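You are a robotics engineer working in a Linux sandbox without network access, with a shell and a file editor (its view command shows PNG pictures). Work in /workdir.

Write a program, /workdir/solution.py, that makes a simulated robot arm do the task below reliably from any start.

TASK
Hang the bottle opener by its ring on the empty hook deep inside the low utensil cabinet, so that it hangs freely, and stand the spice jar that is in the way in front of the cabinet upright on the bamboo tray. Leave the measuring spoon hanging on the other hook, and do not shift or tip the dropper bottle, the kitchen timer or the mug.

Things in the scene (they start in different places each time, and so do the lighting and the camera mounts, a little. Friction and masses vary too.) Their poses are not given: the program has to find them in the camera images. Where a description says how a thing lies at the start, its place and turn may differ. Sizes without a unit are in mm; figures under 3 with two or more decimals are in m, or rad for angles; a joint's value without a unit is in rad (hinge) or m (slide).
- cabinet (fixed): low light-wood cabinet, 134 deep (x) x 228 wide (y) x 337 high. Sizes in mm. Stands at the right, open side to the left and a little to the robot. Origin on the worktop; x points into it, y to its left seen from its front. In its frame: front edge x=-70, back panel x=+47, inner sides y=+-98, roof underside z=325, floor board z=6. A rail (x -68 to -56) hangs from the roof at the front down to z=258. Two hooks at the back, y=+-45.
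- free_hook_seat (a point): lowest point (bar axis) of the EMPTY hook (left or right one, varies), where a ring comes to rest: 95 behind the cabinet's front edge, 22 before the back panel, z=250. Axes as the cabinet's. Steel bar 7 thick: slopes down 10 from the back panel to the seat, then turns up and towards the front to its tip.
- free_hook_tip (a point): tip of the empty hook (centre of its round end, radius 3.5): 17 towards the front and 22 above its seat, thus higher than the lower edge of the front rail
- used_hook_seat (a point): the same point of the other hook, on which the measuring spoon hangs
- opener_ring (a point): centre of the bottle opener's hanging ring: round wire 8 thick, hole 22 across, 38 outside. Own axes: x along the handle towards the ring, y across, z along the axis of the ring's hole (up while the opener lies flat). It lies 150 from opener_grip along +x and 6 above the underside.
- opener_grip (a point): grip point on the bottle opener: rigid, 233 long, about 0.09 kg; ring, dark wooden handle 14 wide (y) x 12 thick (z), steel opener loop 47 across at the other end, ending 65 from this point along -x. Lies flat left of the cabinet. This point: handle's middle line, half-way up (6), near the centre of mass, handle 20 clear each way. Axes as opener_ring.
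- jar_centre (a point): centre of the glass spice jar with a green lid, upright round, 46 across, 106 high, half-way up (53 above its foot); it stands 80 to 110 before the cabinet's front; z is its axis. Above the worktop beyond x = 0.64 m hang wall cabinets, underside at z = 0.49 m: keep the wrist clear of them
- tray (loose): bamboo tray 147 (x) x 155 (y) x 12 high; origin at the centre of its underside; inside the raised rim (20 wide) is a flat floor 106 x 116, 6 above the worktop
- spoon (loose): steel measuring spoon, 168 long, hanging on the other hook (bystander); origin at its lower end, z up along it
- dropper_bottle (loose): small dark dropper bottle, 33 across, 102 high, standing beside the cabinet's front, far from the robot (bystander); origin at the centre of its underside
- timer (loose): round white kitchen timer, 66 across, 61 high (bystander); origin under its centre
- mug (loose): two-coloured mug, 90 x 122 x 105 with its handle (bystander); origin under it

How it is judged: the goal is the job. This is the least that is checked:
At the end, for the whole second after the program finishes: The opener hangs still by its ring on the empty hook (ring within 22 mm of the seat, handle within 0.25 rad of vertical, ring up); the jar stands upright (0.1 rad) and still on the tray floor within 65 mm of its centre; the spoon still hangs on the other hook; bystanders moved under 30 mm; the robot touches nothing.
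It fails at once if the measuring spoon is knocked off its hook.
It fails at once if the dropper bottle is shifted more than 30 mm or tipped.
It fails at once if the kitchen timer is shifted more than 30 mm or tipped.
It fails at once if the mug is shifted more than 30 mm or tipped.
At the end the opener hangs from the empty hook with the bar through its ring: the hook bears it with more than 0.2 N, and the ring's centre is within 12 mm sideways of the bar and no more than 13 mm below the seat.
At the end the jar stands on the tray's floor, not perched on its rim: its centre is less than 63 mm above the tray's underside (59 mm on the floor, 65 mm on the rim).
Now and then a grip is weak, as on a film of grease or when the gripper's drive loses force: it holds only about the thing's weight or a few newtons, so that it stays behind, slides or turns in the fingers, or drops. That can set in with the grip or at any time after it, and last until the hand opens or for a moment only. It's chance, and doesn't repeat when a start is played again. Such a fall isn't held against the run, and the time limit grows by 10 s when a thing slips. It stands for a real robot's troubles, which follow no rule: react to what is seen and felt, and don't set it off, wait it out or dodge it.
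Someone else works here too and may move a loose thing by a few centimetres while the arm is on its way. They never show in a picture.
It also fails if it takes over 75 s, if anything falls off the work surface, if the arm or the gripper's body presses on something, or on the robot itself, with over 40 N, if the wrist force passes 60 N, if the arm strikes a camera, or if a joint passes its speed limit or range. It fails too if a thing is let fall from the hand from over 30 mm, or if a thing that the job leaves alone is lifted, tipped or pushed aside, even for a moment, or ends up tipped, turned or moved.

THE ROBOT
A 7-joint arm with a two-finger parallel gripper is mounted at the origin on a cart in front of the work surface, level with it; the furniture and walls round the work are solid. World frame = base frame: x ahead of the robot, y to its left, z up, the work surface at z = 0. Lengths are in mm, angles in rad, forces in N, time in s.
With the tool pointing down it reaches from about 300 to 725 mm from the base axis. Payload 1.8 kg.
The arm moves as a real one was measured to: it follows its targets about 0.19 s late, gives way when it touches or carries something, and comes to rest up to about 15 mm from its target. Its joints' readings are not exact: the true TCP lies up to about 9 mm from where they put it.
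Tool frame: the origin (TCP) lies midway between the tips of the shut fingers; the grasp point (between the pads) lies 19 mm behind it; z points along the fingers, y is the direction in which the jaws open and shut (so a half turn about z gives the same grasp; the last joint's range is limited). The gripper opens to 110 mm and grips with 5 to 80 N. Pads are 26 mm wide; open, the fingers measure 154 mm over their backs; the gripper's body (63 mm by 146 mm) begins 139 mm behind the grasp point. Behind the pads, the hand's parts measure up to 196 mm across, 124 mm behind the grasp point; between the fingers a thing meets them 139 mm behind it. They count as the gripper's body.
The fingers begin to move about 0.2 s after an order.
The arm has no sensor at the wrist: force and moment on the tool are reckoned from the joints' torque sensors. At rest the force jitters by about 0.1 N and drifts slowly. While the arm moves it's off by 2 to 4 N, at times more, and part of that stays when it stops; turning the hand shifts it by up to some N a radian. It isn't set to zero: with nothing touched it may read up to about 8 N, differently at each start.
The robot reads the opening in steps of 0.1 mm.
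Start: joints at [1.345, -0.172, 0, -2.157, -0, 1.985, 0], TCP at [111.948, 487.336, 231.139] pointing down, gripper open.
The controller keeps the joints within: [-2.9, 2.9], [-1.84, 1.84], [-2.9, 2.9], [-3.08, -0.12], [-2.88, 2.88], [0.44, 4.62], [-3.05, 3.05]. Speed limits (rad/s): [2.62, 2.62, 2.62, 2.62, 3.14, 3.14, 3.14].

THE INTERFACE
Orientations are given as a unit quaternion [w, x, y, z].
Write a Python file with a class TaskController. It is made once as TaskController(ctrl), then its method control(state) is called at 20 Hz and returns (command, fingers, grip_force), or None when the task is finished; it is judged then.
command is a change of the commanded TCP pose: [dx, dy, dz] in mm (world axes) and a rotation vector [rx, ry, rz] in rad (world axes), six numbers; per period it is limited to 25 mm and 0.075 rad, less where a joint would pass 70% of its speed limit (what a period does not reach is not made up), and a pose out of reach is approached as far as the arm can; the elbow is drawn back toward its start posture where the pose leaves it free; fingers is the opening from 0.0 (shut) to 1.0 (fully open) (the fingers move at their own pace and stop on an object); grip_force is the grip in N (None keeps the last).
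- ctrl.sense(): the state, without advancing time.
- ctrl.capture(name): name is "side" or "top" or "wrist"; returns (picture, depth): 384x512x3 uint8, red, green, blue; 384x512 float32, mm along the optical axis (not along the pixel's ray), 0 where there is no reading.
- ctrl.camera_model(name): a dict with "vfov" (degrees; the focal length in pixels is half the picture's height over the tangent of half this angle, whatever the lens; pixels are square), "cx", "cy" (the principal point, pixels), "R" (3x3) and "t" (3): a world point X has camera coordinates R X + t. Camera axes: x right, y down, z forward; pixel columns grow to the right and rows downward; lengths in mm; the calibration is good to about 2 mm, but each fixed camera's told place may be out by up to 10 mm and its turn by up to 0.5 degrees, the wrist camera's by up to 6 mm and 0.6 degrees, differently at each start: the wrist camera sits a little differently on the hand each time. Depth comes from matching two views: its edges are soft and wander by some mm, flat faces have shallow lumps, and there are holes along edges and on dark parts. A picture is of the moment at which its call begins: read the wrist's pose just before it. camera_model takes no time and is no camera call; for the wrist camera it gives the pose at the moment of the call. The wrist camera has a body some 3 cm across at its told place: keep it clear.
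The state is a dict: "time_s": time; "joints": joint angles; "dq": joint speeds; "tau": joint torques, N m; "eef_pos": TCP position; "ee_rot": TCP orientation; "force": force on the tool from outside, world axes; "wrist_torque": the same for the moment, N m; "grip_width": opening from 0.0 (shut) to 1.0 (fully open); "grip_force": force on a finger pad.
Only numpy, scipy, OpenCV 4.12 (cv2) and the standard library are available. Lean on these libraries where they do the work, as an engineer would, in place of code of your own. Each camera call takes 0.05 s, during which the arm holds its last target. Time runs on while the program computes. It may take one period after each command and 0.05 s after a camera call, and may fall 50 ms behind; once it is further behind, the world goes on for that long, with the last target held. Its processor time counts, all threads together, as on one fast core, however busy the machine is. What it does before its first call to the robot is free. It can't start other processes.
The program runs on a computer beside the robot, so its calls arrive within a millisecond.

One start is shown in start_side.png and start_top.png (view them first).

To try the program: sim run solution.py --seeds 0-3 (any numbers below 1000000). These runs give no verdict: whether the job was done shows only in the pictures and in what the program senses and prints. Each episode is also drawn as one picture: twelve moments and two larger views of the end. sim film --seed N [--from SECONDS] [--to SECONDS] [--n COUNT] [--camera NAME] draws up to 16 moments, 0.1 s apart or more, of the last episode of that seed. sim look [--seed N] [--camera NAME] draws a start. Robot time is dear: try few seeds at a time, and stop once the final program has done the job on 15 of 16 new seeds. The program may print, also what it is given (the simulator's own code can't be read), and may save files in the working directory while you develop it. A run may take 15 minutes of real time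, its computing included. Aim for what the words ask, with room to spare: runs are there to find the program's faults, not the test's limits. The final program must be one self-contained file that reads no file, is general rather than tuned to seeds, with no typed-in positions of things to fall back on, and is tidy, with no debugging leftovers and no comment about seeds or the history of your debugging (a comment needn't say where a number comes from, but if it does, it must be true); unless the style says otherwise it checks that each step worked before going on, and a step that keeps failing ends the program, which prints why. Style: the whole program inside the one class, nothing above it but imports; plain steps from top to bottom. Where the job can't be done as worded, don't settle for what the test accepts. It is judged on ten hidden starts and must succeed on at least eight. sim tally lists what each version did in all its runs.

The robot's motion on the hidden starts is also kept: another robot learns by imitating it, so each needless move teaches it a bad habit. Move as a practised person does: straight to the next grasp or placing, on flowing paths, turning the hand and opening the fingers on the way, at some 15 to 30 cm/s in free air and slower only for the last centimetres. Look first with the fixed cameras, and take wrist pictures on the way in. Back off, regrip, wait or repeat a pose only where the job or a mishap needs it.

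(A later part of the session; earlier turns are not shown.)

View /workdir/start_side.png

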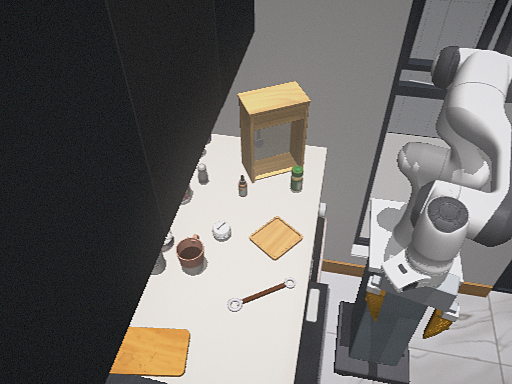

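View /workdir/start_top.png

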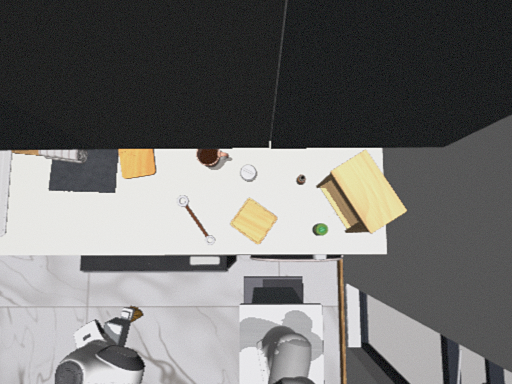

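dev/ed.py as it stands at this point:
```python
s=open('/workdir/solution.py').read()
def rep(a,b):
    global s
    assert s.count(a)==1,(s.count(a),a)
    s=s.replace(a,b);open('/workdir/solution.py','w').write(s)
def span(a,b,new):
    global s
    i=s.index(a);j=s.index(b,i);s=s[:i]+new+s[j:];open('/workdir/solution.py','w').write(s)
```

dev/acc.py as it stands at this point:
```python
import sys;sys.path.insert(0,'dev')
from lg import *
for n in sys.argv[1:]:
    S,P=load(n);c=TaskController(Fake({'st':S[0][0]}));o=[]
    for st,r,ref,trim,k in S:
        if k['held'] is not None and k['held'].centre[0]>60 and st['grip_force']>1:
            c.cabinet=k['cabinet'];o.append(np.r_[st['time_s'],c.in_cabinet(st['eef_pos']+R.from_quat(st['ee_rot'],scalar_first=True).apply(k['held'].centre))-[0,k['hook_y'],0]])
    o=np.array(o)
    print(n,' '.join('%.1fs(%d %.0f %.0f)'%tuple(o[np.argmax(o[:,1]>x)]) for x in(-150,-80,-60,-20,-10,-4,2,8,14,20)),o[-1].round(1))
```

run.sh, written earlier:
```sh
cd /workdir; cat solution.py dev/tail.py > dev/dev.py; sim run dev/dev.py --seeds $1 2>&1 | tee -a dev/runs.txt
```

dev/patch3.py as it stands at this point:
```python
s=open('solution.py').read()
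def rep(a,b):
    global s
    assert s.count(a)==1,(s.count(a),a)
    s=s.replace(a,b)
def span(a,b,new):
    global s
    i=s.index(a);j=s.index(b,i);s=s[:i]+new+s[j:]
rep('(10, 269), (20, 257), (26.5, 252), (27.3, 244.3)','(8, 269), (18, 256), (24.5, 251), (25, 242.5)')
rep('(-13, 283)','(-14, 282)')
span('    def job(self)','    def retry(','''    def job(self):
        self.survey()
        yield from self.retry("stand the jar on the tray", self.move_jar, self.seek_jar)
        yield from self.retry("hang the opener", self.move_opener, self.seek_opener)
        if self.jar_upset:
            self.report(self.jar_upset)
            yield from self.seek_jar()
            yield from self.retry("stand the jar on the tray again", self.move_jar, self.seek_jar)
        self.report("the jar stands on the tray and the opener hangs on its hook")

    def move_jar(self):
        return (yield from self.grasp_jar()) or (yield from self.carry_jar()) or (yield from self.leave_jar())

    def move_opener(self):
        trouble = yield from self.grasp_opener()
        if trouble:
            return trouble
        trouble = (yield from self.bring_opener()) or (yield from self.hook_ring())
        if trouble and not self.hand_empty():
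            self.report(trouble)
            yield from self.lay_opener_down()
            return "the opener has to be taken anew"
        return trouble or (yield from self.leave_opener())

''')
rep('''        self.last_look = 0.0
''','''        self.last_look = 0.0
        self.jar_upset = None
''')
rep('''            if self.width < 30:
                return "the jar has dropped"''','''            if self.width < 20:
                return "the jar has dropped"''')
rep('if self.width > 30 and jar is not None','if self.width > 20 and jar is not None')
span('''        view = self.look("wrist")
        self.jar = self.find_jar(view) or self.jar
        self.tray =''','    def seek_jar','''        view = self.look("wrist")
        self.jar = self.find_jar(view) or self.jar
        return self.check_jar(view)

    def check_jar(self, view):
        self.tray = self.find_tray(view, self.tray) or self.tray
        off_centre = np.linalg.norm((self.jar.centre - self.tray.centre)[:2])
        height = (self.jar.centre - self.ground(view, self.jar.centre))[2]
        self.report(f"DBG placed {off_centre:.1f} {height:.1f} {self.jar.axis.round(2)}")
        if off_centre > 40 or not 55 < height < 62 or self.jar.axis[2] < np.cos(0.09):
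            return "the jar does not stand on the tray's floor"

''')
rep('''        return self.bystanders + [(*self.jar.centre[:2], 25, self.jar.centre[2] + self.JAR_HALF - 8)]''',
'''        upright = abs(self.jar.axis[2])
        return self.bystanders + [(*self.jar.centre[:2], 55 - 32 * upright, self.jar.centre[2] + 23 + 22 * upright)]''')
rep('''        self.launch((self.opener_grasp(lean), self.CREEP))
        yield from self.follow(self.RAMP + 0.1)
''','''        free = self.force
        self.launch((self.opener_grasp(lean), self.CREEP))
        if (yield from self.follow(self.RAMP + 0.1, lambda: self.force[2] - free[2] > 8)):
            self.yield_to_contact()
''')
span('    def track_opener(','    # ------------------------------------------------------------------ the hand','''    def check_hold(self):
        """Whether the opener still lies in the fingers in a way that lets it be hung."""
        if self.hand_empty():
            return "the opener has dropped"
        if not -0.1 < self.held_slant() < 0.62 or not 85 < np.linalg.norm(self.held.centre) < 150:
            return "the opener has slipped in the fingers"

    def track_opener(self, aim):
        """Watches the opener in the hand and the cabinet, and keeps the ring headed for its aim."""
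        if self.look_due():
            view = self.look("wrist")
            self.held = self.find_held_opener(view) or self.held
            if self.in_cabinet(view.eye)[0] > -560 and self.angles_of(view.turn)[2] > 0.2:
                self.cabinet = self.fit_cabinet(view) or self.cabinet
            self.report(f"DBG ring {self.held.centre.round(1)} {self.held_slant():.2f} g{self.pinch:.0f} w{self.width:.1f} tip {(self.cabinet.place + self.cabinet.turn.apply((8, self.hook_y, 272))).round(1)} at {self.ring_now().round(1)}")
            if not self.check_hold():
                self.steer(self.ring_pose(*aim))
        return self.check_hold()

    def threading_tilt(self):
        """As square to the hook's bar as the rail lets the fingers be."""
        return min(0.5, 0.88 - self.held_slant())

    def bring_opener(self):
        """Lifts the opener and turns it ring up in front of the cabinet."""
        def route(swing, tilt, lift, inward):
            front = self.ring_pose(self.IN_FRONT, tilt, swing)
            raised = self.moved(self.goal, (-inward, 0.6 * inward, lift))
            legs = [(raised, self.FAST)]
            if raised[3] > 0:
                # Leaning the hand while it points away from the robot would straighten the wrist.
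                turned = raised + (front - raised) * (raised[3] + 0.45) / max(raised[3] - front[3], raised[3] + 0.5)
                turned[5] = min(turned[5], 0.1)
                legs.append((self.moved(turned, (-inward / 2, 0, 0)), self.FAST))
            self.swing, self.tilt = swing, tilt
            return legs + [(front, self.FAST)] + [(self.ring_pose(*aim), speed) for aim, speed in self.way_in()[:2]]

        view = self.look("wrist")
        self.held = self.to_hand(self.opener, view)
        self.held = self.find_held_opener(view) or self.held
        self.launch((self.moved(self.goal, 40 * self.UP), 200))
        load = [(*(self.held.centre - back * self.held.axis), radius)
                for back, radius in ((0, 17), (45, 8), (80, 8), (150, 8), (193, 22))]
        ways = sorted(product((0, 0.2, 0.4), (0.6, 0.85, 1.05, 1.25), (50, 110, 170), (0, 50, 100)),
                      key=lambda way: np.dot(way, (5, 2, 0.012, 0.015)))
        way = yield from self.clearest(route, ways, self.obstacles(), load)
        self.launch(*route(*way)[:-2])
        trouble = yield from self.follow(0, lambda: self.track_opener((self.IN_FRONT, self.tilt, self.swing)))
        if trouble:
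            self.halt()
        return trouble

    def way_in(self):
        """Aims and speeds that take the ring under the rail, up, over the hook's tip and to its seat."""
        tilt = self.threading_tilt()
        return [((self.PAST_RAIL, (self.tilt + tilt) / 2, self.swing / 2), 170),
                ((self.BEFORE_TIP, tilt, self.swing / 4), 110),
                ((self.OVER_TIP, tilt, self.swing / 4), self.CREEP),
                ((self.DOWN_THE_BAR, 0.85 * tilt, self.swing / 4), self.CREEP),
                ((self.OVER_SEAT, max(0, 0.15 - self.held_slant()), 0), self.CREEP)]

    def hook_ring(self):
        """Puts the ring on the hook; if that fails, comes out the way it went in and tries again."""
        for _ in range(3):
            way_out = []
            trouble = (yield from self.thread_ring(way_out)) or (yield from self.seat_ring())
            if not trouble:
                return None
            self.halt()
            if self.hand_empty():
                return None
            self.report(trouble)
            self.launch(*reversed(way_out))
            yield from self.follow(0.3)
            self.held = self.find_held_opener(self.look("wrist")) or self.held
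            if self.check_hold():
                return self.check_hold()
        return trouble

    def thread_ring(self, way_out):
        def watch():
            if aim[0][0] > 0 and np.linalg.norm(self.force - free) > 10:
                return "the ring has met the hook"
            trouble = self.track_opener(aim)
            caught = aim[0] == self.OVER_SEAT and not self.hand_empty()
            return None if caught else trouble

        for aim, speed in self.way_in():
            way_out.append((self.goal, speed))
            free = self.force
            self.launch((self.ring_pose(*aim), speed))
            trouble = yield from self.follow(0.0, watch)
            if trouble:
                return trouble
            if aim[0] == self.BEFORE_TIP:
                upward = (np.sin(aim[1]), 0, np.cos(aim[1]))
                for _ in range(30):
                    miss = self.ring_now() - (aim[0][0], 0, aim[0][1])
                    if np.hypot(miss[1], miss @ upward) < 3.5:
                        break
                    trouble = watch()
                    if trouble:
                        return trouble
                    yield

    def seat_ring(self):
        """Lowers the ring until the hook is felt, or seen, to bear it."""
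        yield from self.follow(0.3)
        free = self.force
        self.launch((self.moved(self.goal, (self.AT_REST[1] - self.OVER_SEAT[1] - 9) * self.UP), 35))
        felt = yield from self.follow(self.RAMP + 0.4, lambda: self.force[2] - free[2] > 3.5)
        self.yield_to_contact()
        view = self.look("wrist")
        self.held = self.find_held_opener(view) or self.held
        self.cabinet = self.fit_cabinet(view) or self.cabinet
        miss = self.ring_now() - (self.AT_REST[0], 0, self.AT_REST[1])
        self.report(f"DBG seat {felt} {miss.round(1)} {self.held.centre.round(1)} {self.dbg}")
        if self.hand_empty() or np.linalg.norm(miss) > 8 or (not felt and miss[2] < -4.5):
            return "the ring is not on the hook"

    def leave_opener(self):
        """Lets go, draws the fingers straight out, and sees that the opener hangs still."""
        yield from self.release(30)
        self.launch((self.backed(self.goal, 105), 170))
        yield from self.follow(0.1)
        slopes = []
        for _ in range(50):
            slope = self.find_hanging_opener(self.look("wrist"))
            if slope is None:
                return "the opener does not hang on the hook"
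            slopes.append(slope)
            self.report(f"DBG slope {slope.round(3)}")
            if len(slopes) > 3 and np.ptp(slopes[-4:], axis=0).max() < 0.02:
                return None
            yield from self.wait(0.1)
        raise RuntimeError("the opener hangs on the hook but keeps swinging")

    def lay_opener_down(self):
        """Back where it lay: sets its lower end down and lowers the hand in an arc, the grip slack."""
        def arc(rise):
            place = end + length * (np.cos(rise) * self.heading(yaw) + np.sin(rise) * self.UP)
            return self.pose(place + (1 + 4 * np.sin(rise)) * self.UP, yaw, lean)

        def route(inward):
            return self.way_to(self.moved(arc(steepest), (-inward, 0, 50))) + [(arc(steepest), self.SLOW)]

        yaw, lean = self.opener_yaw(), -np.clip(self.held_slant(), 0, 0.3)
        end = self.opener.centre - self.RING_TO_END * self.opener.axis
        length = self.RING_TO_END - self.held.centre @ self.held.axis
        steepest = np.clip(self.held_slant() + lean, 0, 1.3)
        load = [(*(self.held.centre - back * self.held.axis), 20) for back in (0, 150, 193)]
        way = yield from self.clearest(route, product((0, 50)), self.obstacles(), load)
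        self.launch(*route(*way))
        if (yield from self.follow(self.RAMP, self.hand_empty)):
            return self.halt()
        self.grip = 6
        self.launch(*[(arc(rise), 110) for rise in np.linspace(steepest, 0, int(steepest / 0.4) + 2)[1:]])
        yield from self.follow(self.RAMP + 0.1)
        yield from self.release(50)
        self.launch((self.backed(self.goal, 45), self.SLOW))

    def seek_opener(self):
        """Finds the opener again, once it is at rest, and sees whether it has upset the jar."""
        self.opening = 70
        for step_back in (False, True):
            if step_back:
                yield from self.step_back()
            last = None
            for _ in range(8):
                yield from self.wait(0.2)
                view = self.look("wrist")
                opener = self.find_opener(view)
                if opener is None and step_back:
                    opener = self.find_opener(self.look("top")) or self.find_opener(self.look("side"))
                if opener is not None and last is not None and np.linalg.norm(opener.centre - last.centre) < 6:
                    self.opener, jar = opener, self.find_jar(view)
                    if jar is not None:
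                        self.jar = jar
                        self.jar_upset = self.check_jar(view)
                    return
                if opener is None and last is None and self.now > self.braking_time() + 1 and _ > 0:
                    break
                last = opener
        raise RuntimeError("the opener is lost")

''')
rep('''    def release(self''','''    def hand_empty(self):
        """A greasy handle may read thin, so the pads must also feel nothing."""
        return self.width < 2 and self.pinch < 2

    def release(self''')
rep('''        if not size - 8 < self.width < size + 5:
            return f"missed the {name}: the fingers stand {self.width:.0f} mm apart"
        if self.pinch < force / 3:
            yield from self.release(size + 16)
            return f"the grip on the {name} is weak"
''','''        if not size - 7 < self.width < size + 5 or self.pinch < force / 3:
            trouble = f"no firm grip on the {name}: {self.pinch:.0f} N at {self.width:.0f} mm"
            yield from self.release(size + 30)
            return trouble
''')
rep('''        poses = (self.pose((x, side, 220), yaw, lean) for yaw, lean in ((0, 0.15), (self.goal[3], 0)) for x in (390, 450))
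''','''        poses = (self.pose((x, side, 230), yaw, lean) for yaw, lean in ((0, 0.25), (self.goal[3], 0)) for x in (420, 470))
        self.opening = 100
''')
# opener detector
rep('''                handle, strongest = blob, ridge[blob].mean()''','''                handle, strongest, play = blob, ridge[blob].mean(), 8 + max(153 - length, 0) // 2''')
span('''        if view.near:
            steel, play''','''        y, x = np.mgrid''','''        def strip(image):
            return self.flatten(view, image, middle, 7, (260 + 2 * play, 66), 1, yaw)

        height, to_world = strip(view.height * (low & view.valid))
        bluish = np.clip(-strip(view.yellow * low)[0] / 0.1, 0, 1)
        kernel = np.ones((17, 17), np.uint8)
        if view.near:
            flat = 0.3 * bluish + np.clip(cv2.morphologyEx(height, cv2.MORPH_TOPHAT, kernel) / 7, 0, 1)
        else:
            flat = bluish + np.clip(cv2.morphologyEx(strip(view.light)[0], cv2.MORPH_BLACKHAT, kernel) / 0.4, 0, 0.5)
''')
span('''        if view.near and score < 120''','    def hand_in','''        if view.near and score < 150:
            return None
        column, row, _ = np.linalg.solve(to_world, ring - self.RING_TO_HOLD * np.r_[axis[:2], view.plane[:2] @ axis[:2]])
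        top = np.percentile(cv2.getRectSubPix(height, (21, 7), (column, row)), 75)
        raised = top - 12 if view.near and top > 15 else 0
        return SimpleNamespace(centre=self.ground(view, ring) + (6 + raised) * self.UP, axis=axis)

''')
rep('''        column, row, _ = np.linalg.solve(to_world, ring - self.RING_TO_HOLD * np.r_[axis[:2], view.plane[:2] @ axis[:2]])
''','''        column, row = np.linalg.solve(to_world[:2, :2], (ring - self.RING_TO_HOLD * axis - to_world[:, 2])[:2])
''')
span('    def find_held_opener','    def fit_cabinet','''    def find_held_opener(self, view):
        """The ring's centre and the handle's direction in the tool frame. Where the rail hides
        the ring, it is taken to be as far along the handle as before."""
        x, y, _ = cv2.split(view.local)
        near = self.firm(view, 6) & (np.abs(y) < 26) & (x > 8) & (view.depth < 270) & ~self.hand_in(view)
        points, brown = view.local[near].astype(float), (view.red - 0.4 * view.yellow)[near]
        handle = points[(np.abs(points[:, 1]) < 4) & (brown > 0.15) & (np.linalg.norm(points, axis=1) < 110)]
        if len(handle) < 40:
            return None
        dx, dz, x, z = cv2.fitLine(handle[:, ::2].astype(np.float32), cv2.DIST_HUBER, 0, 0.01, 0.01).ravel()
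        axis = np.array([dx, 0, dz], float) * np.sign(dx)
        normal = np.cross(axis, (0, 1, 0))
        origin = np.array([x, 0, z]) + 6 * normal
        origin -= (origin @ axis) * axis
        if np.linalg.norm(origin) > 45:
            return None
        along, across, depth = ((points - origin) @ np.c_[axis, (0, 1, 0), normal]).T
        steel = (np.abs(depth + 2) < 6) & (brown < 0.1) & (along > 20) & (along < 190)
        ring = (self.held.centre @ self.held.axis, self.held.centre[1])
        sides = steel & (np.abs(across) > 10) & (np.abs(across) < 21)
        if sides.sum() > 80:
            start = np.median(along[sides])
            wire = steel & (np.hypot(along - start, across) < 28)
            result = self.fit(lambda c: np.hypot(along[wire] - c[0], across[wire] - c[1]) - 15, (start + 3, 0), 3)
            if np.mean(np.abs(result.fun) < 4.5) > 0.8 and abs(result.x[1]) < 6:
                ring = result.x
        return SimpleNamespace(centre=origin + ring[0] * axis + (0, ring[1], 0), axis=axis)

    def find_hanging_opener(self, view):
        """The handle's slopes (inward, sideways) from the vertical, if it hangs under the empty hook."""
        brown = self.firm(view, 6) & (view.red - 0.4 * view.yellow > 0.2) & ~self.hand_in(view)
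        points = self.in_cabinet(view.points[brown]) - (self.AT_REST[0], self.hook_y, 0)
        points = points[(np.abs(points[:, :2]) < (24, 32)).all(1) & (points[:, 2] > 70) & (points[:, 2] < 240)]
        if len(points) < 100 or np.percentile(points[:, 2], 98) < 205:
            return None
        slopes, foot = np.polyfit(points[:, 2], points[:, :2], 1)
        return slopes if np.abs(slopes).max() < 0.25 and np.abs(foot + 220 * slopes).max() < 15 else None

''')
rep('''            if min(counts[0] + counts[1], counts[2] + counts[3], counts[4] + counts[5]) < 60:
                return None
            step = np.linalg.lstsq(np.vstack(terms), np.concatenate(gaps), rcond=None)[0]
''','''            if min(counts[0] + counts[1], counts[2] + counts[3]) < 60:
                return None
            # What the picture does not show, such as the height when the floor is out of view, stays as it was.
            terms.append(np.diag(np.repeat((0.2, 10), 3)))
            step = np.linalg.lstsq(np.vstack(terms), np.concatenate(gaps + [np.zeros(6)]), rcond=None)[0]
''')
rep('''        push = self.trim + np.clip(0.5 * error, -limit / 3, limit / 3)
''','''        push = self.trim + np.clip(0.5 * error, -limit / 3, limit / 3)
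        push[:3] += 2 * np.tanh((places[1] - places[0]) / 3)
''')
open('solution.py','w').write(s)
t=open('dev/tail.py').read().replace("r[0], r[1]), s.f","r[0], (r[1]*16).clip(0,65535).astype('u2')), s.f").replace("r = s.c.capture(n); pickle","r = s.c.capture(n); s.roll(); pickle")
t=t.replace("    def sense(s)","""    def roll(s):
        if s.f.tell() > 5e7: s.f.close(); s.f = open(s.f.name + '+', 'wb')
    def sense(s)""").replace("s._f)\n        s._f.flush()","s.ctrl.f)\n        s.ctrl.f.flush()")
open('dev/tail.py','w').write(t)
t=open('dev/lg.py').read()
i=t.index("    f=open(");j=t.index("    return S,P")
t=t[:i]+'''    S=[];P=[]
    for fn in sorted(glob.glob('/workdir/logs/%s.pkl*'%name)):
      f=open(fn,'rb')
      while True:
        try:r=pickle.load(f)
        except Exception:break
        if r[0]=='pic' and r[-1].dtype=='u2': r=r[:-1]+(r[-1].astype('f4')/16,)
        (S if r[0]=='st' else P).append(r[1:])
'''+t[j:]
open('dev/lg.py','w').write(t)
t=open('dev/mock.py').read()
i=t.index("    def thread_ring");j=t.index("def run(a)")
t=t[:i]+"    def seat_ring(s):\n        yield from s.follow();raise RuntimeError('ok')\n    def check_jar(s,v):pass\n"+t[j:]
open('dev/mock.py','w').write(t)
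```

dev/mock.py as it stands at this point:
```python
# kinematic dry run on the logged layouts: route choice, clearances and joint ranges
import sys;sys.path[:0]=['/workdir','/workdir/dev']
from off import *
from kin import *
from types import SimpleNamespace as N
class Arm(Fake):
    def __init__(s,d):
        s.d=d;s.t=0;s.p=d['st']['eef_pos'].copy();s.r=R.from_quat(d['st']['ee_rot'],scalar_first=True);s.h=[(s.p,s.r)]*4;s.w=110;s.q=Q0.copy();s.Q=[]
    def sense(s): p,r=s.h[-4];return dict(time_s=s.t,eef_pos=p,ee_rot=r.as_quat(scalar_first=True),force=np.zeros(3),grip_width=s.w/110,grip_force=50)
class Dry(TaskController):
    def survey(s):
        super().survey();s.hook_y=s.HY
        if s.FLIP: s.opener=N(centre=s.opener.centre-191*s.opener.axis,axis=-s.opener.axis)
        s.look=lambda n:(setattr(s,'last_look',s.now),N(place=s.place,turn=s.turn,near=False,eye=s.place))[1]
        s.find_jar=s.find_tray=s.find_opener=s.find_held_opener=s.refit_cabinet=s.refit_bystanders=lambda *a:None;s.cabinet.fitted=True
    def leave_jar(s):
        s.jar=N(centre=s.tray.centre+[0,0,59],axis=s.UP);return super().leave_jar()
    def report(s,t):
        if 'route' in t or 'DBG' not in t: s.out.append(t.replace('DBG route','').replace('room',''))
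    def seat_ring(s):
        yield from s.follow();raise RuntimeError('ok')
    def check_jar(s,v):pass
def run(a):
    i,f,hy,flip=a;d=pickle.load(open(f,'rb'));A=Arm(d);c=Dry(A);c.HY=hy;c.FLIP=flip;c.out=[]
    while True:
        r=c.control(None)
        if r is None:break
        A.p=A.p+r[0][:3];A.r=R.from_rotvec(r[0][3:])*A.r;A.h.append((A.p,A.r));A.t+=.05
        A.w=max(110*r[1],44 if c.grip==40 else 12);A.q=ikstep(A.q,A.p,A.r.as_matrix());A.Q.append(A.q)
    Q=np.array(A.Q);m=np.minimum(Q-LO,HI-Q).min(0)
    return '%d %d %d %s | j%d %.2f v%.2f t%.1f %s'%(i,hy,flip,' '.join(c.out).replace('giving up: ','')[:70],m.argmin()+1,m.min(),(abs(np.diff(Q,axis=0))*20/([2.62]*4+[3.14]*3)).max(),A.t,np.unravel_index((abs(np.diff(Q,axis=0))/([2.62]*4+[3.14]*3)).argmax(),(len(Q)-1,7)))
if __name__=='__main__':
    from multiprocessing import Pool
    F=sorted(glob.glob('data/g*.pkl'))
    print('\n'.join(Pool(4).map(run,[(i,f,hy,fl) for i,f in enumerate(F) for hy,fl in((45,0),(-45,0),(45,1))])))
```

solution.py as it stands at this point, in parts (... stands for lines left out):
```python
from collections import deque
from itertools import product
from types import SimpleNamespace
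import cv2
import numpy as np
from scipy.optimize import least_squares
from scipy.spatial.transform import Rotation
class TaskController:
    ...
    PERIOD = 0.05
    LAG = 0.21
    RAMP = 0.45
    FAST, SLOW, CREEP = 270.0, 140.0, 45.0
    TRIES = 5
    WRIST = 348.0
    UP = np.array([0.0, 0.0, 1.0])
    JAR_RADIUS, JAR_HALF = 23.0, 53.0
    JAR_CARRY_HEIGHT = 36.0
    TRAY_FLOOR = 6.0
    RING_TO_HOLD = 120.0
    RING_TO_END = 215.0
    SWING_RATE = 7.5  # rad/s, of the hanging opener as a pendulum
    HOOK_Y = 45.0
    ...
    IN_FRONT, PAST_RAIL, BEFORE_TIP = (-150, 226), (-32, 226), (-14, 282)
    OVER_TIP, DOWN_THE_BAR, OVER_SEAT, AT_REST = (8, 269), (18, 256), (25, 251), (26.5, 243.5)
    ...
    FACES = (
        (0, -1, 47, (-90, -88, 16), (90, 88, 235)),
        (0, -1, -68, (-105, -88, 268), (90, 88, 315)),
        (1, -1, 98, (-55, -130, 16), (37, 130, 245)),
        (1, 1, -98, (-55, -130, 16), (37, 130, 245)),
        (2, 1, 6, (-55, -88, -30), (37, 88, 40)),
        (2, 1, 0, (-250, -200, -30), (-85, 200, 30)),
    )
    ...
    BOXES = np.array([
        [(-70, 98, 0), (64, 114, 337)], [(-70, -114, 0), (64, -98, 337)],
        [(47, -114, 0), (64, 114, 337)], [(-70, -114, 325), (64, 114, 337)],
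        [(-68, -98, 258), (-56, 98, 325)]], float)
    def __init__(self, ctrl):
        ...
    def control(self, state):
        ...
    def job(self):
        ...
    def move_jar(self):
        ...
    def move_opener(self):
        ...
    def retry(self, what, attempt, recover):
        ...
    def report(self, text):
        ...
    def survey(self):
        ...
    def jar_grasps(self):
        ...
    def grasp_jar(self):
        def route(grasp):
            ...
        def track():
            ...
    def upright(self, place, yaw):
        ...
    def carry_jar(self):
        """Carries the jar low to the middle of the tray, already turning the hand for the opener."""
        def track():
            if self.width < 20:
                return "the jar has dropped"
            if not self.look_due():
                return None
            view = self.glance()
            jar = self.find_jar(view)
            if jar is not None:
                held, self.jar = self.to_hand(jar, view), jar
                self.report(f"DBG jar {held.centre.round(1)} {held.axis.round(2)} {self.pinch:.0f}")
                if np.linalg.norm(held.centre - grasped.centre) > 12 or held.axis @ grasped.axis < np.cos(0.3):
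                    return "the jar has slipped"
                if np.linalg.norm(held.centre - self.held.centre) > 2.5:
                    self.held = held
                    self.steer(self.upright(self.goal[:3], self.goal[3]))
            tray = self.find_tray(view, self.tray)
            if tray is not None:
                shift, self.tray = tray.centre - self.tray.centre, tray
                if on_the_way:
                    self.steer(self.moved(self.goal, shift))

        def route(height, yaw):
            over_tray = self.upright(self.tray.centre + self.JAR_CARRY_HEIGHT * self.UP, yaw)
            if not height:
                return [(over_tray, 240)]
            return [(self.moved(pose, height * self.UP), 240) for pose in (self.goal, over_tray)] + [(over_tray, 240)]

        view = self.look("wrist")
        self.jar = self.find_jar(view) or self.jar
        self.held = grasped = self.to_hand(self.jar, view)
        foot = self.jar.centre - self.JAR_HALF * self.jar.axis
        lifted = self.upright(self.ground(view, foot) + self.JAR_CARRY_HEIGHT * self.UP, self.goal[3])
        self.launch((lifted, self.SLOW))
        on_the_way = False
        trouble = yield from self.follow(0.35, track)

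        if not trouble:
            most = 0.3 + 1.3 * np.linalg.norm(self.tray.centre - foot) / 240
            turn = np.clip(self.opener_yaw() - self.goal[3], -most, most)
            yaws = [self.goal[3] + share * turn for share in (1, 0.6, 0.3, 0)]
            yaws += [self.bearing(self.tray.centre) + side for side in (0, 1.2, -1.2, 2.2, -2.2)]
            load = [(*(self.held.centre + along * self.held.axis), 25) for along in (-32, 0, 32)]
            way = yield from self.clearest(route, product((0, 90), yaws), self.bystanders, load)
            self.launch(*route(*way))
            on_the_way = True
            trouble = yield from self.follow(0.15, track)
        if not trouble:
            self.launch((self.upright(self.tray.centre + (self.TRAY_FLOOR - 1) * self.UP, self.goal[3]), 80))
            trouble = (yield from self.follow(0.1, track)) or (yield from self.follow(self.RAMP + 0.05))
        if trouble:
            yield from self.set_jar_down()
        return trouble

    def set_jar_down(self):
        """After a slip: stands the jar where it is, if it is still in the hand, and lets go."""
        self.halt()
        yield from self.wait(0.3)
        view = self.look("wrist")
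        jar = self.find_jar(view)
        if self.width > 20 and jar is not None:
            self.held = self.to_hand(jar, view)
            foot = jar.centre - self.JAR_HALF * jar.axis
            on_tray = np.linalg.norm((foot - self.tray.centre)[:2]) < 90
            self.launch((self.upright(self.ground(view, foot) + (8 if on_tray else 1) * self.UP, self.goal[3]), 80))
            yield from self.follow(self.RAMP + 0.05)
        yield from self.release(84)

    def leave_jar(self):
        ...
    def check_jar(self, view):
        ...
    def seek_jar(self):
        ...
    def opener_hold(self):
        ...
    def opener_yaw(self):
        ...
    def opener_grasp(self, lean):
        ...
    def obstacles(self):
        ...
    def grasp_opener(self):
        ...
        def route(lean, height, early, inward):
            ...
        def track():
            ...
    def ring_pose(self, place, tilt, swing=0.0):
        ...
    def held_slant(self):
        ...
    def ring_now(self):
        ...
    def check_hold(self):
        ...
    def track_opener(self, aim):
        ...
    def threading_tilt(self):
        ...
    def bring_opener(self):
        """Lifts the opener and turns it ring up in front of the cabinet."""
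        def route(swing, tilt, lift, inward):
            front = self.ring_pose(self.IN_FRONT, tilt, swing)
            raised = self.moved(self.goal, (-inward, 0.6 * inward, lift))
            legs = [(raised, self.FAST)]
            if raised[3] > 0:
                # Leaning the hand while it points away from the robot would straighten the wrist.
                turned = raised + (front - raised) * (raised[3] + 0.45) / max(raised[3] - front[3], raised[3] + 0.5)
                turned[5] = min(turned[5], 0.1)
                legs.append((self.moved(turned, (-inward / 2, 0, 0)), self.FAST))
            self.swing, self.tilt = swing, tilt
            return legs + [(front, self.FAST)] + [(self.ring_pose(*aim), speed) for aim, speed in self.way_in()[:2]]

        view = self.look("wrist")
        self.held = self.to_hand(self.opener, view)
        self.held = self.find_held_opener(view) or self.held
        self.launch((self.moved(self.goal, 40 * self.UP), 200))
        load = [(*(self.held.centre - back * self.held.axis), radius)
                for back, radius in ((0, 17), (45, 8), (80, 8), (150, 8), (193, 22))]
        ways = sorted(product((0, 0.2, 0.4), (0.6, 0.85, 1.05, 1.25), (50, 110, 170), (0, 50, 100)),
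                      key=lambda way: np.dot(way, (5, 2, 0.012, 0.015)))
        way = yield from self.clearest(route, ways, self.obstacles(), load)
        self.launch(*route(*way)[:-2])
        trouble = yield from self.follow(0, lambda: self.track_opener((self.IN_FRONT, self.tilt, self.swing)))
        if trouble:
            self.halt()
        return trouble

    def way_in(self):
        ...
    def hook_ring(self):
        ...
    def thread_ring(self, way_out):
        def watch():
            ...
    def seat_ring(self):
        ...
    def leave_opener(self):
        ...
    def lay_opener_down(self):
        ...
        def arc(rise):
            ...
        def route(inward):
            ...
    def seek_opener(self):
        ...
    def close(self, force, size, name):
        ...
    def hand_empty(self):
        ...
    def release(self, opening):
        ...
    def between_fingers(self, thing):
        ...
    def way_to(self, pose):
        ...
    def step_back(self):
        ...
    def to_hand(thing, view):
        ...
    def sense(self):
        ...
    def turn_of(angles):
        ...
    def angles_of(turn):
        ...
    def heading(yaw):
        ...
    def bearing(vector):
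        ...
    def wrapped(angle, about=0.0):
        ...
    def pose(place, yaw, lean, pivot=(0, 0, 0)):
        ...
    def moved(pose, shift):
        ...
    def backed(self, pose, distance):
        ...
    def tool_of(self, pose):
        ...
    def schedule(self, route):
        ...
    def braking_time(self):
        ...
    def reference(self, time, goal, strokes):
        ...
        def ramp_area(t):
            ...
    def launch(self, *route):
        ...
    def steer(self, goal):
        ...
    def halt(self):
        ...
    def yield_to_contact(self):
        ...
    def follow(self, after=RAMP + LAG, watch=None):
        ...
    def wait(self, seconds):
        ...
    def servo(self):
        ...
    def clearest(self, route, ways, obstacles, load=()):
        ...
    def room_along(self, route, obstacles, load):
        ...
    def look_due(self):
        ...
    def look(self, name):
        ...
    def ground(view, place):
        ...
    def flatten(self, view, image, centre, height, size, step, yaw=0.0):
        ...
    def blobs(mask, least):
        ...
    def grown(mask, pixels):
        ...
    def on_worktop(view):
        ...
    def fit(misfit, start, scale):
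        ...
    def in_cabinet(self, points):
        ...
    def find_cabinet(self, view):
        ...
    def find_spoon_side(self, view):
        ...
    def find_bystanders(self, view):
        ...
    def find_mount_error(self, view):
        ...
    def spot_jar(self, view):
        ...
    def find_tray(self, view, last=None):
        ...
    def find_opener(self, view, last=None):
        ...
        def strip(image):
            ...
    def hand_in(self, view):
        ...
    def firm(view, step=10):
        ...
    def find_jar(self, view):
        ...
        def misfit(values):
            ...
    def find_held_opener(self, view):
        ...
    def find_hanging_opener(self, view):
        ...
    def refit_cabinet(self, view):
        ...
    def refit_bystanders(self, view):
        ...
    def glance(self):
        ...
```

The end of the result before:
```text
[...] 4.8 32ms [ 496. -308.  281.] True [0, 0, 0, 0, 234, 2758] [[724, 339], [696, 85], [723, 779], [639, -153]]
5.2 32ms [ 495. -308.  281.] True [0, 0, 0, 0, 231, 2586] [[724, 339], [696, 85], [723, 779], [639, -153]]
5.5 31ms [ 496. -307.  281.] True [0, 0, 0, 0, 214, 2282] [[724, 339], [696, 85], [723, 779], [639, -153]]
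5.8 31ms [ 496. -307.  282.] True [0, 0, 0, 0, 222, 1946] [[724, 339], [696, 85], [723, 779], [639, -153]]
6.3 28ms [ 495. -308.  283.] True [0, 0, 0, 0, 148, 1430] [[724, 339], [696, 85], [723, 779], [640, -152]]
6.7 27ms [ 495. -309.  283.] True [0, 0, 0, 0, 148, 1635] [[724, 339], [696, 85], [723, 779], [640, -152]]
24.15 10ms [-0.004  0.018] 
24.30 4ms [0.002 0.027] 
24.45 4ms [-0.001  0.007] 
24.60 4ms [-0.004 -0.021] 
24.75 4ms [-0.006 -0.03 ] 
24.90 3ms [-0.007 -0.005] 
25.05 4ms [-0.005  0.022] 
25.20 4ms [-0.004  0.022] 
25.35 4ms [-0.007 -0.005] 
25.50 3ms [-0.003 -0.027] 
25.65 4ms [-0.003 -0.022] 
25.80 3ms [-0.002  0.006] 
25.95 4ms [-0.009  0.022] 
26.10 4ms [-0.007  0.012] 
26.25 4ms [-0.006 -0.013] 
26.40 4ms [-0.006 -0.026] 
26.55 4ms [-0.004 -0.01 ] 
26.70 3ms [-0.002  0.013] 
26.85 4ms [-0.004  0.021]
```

```bash
cd /workdir; python3 - <<'E'
import sys;sys.path.insert(0,'dev')
from ed import *
rep('''            view = self.glance()
            jar = self.find_jar(view)''','''            view = self.look("wrist")
            self.refit_bystanders(view)
            jar = self.find_jar(view)''')
rep('''        self.held = self.to_hand(self.opener, view)
''','''        self.cabinet.fitted = False
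        self.held = self.to_hand(self.opener, view)
''')
t=open('dev/mock.py').read().replace('''    def leave_jar''','''    def servo(s):
        s.cabinet.fitted=True
        p,r=s.tool_of(s.reference(s.now+.05,s.goal,s.strokes));c=np.r_[p-s.sent_place,(r*s.sent_turn.inv()).as_rotvec()];s.sent_place,s.sent_turn=p,r
        s.strokes=[k for k in s.strokes if k[0]+k[1]+2>s.now];return c
    def leave_jar''');open('dev/mock.py','w').write(t)
E
export OMP_NUM_THREADS=1 OPENBLAS_NUM_THREADS=1; python3 dev/mock.py | grep -E " -[0-9]+ ok|v0.[789]|v1|no way|j. 0.0"
cat > dev/go.sh <<'E'
cd /workdir; bash dev/run.sh $1 > dev/last.txt; grep -v -E "DBG jar.* 40$|DBG ring.* g60 w1[01]|opener change|drawn, pic|printed:" dev/last.txt | sed 's/(forces smoothed.*limit)//' | cut -c1-220; python3 dev/acc.py $(grep LOG dev/last.txt | awk '{print $2}')
E
bash dev/go.sh 4,5,6,7
```

```text
6 45 0  1  6  1  23  1  3  108  -6 ok | j7 0.58 v0.47 t18.1 (np.int64(99), np.int64(6))
6 45 1  1  6  1  38  1  19  108  -5 ok | j7 0.58 v0.31 t17.6 (np.int64(246), np.int64(6))
8 -45 0  1  31  1  53  1  12  108  -1 ok | j4 0.11 v0.39 t19.2 (np.int64(281), np.int64(6))
21 45 0  4  2  1  34  1  23  108  -9 ok | j7 0.60 v0.31 t18.4 (np.int64(266), np.int64(6))
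21 45 1  4  2  1  21  1  12  108  -9 ok | j7 0.60 v0.54 t18.0 (np.int64(105), np.int64(6))
seed 4: ran (31.1 s)
  peaks : {'wrist_N': 15.26, 'joint_speed': 0.56}
    LOG 18500050
    0.1 s: DBG route 1 room 36
    5.2 s: DBG route 1 room 48
    9.4 s: DBG placed 1.7 59.0 [-0.01  0.    1.  ]
    9.4 s: DBG route 1 room 4
    12.2 s: DBG route 4 room 7
    23.0 s: DBG seat True [-0.6  0.8 -1.9] [121.   -2.8 -40.1] [1808, 0, 366, 740, 0, 0]
    25.3 s: DBG swing [0.007 0.044] [[0.003, 0.007, -0.007, -0.006, -0.005], [0.027, -0.009, -0.049, -0.035, 0.015]]
    25.3 s: the opener swings
    29.8 s: DBG swing [0.004 0.002] [[0.005, -0.001, -0.003, -0.002, 0.0], [-0.004, -0.011, -0.003, -0.008, -0.004]]
    29.8 s: the jar stands on the tray and the opener hangs on its hook
seed 5: ran (36.05 s)
  peaks : {'wrist_N': 9.43, 'joint_speed': 0.51}
    LOG 18500038
    0.1 s: DBG route 1 room 7
    3.0 s: the jar is not where it was
    3.2 s: DBG route 1 room 3
    5.7 s: DBG route 1 room 13
    8.3 s: DBG placed 6.4 58.7 [-0.03  0.01  1.  ]
    8.3 s: DBG route 1 room 3
    12.7 s: DBG route 108 room -7
    15.2 s: the wrist camera has not made out the cabinet
    16.6 s: the wrist camera has not made out the cabinet
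    18.1 s: the wrist camera has not made out the cabinet
    18.9 s: the wrist camera has not made out the cabinet
    18.9 s: DBG route 2 room -5
    22.2 s: the opener has to be taken anew
    22.7 s: DBG route 1 room 90
    25.1 s: DBG route 108 room -4
    32.5 s: DBG seat True [ 1.   0.6 -1.5] [115.3   0.6 -35.7] [1744, 0, 1069, 929, 0, 0]
    34.8 s: DBG swing [0.003 0.009] [[-0.001, -0.009, -0.004, -0.003, -0.002], [-0.011, -0.01, -0.006, 0.003, 0.005]]
    34.8 s: the jar stands on the tray and the opener hangs on its hook
seed 6: ran (30.15 s)
  peaks : {'wrist_N': 4.43, 'joint_speed': 0.62}
    LOG 18500948
    0.1 s: DBG route 1 room 34
    4.7 s: DBG jar [ 4.  -0.1 -7.5] [-0.11 -0.01 -0.99] 11
    5.0 s: DBG jar [ 3.9 -0.1 -7.5] [-0.11 -0.   -0.99] 11
    5.0 s: DBG route 1 room 32
    5.2 s: DBG jar [ 4.  -0.3 -7.5] [-0.11 -0.   -0.99] 11
    5.5 s: DBG jar [ 4.   0.  -7.5] [-0.11 -0.   -0.99] 11
    5.8 s: DBG jar [ 3.9 -0.  -7.5] [-0.11 -0.   -0.99] 11
    6.2 s: DBG jar [ 3.8 -0.4 -7.5] [-0.1   0.   -0.99] 11
    6.5 s: DBG jar [ 3.7  0.1 -7.4] [-0.1  -0.   -0.99] 11
    6.8 s: DBG jar [ 3.8 -0.2 -7.4] [-0.1   0.   -0.99] 11
    7.0 s: DBG jar [ 3.6 -0.  -7.5] [-0.1  -0.   -0.99] 11
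    7.3 s: DBG jar [ 3.7 -0.1 -7.4] [-0.1   0.   -0.99] 11
    7.7 s: DBG jar [ 3.8  0.2 -7.4] [-0.11 -0.   -0.99] 11
    8.0 s: DBG jar [ 3.8  0.3 -7.4] [-0.11 -0.01 -0.99] 11
    8.2 s: DBG jar [ 3.9  0.  -7.4] [-0.11 -0.   -0.99] 11
    9.4 s: DBG placed 4.5 59.1 [-0.02  0.02  1.  ]
    9.4 s: DBG route 1 room 21
    12.8 s: no firm grip on the opener: 60 N at 7 mm
    13.3 s: DBG route 1 room 75
    14.6 s: DBG route 1 room 7
    14.9 s: DBG ring [115.    0.4 -37. ] 0.27 g60 w7.5 tip [ 600.  -223.4  282.1] at [-366.9   -1.6    8.1]
    15.2 s: DBG ring [114.3   0.4 -38.9] 0.29 g60 w7.4 tip [ 600.  -223.4  282.1] at [-366.9    0.5   39.1]
    15.5 s: DBG ring [114.3   0.2 -38.4] 0.29 g60 w7.5 tip [ 600.8 -223.4  282.1] at [-350.7   -0.4  107.2]
    15.8 s: DBG ring [114.2   0.4 -38.5] 0.29 g60 w7.5 tip [ 600.5 -223.5  282. ] at [-306.1    9.4  146.4]
    16.1 s: DBG ring [ 1.115e+02 -1.000e-01 -4.700e+01] 0.37 g60 w6.9 tip [ 600.2 -223.6  282.1] at [-263.6   22.1  180.6]
    16.4 s: DBG ring [111.6  -0.2 -46.5] 0.36 g60 w6.9 tip [ 600.1 -223.9  282.1] at [-233.5   28.6  205.2]
    16.7 s: DBG ring [ 1.116e+02 -1.000e-01 -4.670e+01] 0.37 g60 w6.9 tip [ 600.2 -224.3  281.9] at [-202.7   27.5  211.4]
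    17.0 s: DBG ring [ 1.116e+02 -1.000e-01 -4.650e+01] 0.36 g60 w6.9 tip [ 600.4 -224.3  281.7] at [-170.8   11.6  218.1]
    17.3 s: DBG ring [111.7  -0.2 -46.1] 0.36 g60 w6.9 tip [ 606.  -217.8  281.1] at [-131.4   -9.3  224.3]
    17.4 s: the wrist camera has not made out the cabinet
    18.4 s: DBG ring [111.6  -0.3 -46.7] 0.37 g60 w6.9 tip [ 605.9 -217.5  280.9] at [-151.8    1.4  225.9]
    18.8 s: DBG ring [111.5  -0.3 -46.6] 0.37 g60 w6.9 tip [ 605.8 -217.4  280.7] at [-117.5  -10.2  231.4]
    19.1 s: DBG ring [111.6  -0.2 -46.3] 0.36 g60 w6.9 tip [ 605.3 -217.6  280.3] at [-69.1  -6.6 231.4]
    19.4 s: DBG ring [ 1.117e+02 -1.000e-01 -4.660e+01] 0.37 g60 w6.9 tip [ 604.7 -217.6  279.8] at [-37.2  -0.4 234.6]
    19.6 s: DBG ring [ 1.117e+02 -1.000e-01 -4.670e+01] 0.37 g60 w6.9 tip [ 604.6 -217.8  279.7] at [-18.    1.3 256.1]
    19.9 s: DBG ring [ 1.117e+02 -1.000e-01 -4.670e+01] 0.37 g60 w6.9 tip [ 604.3 -218.6  280. ] at [-14.8   3.7 283.9]
    20.2 s: DBG ring [ 1.115e+02 -1.000e-01 -4.710e+01] 0.37 g60 w6.9 tip [ 604.4 -218.4  280.2] at [-17.4   3.2 282.1]
    20.6 s: DBG ring [ 1.117e+02 -1.000e-01 -4.660e+01] 0.37 g60 w6.9 tip [ 604.4 -218.2  280.1] at [ -8.   -6.9 280.1]
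    20.9 s: DBG ring [ 1.114e+02 -1.000e-01 -4.730e+01] 0.38 g60 w6.9 tip [ 604.2 -218.5  279.9] at [ 2.000e-01 -3.100e+00  2.732e+02]
    21.1 s: DBG ring [ 1.108e+02 -1.000e-01 -4.870e+01] 0.39 g60 w6.9 tip [ 604.1 -218.1  279.5] at [  6.4   0.5 266.6]
    21.4 s: DBG ring [ 1.075e+02 -1.000e-01 -5.550e+01] 0.47 g60 w6.9 tip [ 603.6 -217.   279.4] at [ 10.4  -2.1 263.8]
    21.8 s: DBG ring [ 1.101e+02 -1.000e-01 -5.030e+01] 0.41 g60 w6.9 tip [ 603.6 -217.2  279.1] at [ 18.    0.8 256.1]
    22.1 s: DBG ring [ 1.101e+02 -1.000e-01 -5.030e+01] 0.41 g60 w6.9 tip [ 603.7 -217.3  278.6] at [ 23.6   4.3 256.8]
    22.4 s: DBG ring [ 1.061e+02 -1.000e-01 -5.820e+01] 0.51 g60 w6.9 tip [ 603.7 -216.8  278. ] at [ 18.8  -2.3 257.2]
    23.5 s: DBG seat True [4.4 1.3 4.1] [ 1.09e+02 -1.00e-01 -5.26e+01] [645, 0, 623, 851, 37, 0]
    25.1 s: the opener does not hang on the hook
    26.1 s: DBG route 2 room 4
    28.9 s: giving up: the opener is lost
seed 7: ran (24.15 s)
  peaks : {'wrist_N': 7.03, 'joint_speed': 0.57}
    LOG 18500808
    0.1 s: DBG route 1 room 34
    3.0 s: the jar is not where it was
    3.2 s: DBG route 1 room 32
    5.8 s: DBG route 1 room 36
    9.8 s: DBG placed 4.1 58.5 [-0.02  0.01  1.  ]
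    9.8 s: DBG route 1 room 25
    13.1 s: DBG route 1 room 7
    20.6 s: DBG seat True [-0.1  0.5 -3.1] [111.2  -1.2 -33.1] [1612, 0, 388, 668, 0, 0]
    22.9 s: DBG swing [0.02  0.009] [[0.009, -0.018, -0.02, -0.001, 0.012], [-0.003, -0.015, -0.012, -0.0, 0.002]]
    22.9 s: the jar stands on the tray and the opener hangs on its hook
4 run
18500050 17.9s(-136 -11 228) 18.2s(-73 -8 227) 18.4s(-53 -6 231) 18.9s(-19 5 257) 19.8s(-6 -5 281) 19.8s(-3 -7 282) 20.1s(3 -6 273) 20.2s(8 -7 273) 20.6s(14 -1 263) 20.7s(20 -6 257) [ 27.9  28.1  -0.6 241.8]
18500038 15.1s(-143 -5 227) 27.7s(-73 -3 227) 27.8s(-56 -2 224) 28.5s(-19 0 276) 29.3s(-9 -0 281) 29.4s(-2 -2 278) 29.6s(3 -1 273) 29.9s(8 -0 268) 30.1s(15 -1 264) 30.4s(20 0 255) [ 32.8  28.2   1.4 243.2]
18500948 17.3s(-131 -9 224) 19.1s(-69 -7 231) 19.1s(-59 -6 230) 19.6s(-18 1 256) 20.6s(-7 -7 280) 20.9s(0 -3 273) 20.9s(4 -5 273) 20.9s(8 -6 271) 21.8s(17 1 256) 21.9s(20 -2 256) [ 23.9  31.    1.6 248.2]
18500808 15.2s(-148 -13 226) 15.8s(-73 2 225) 15.9s(-53 -2 226) 16.4s(-19 3 255) 17.3s(-9 0 281) 17.6s(-1 0 274) 17.6s(2 -0 274) 17.9s(8 2 266) 18.1s(18 -1 263) 18.3s(20 1 257) [ 20.9  29.9   0.9 241.2]
```

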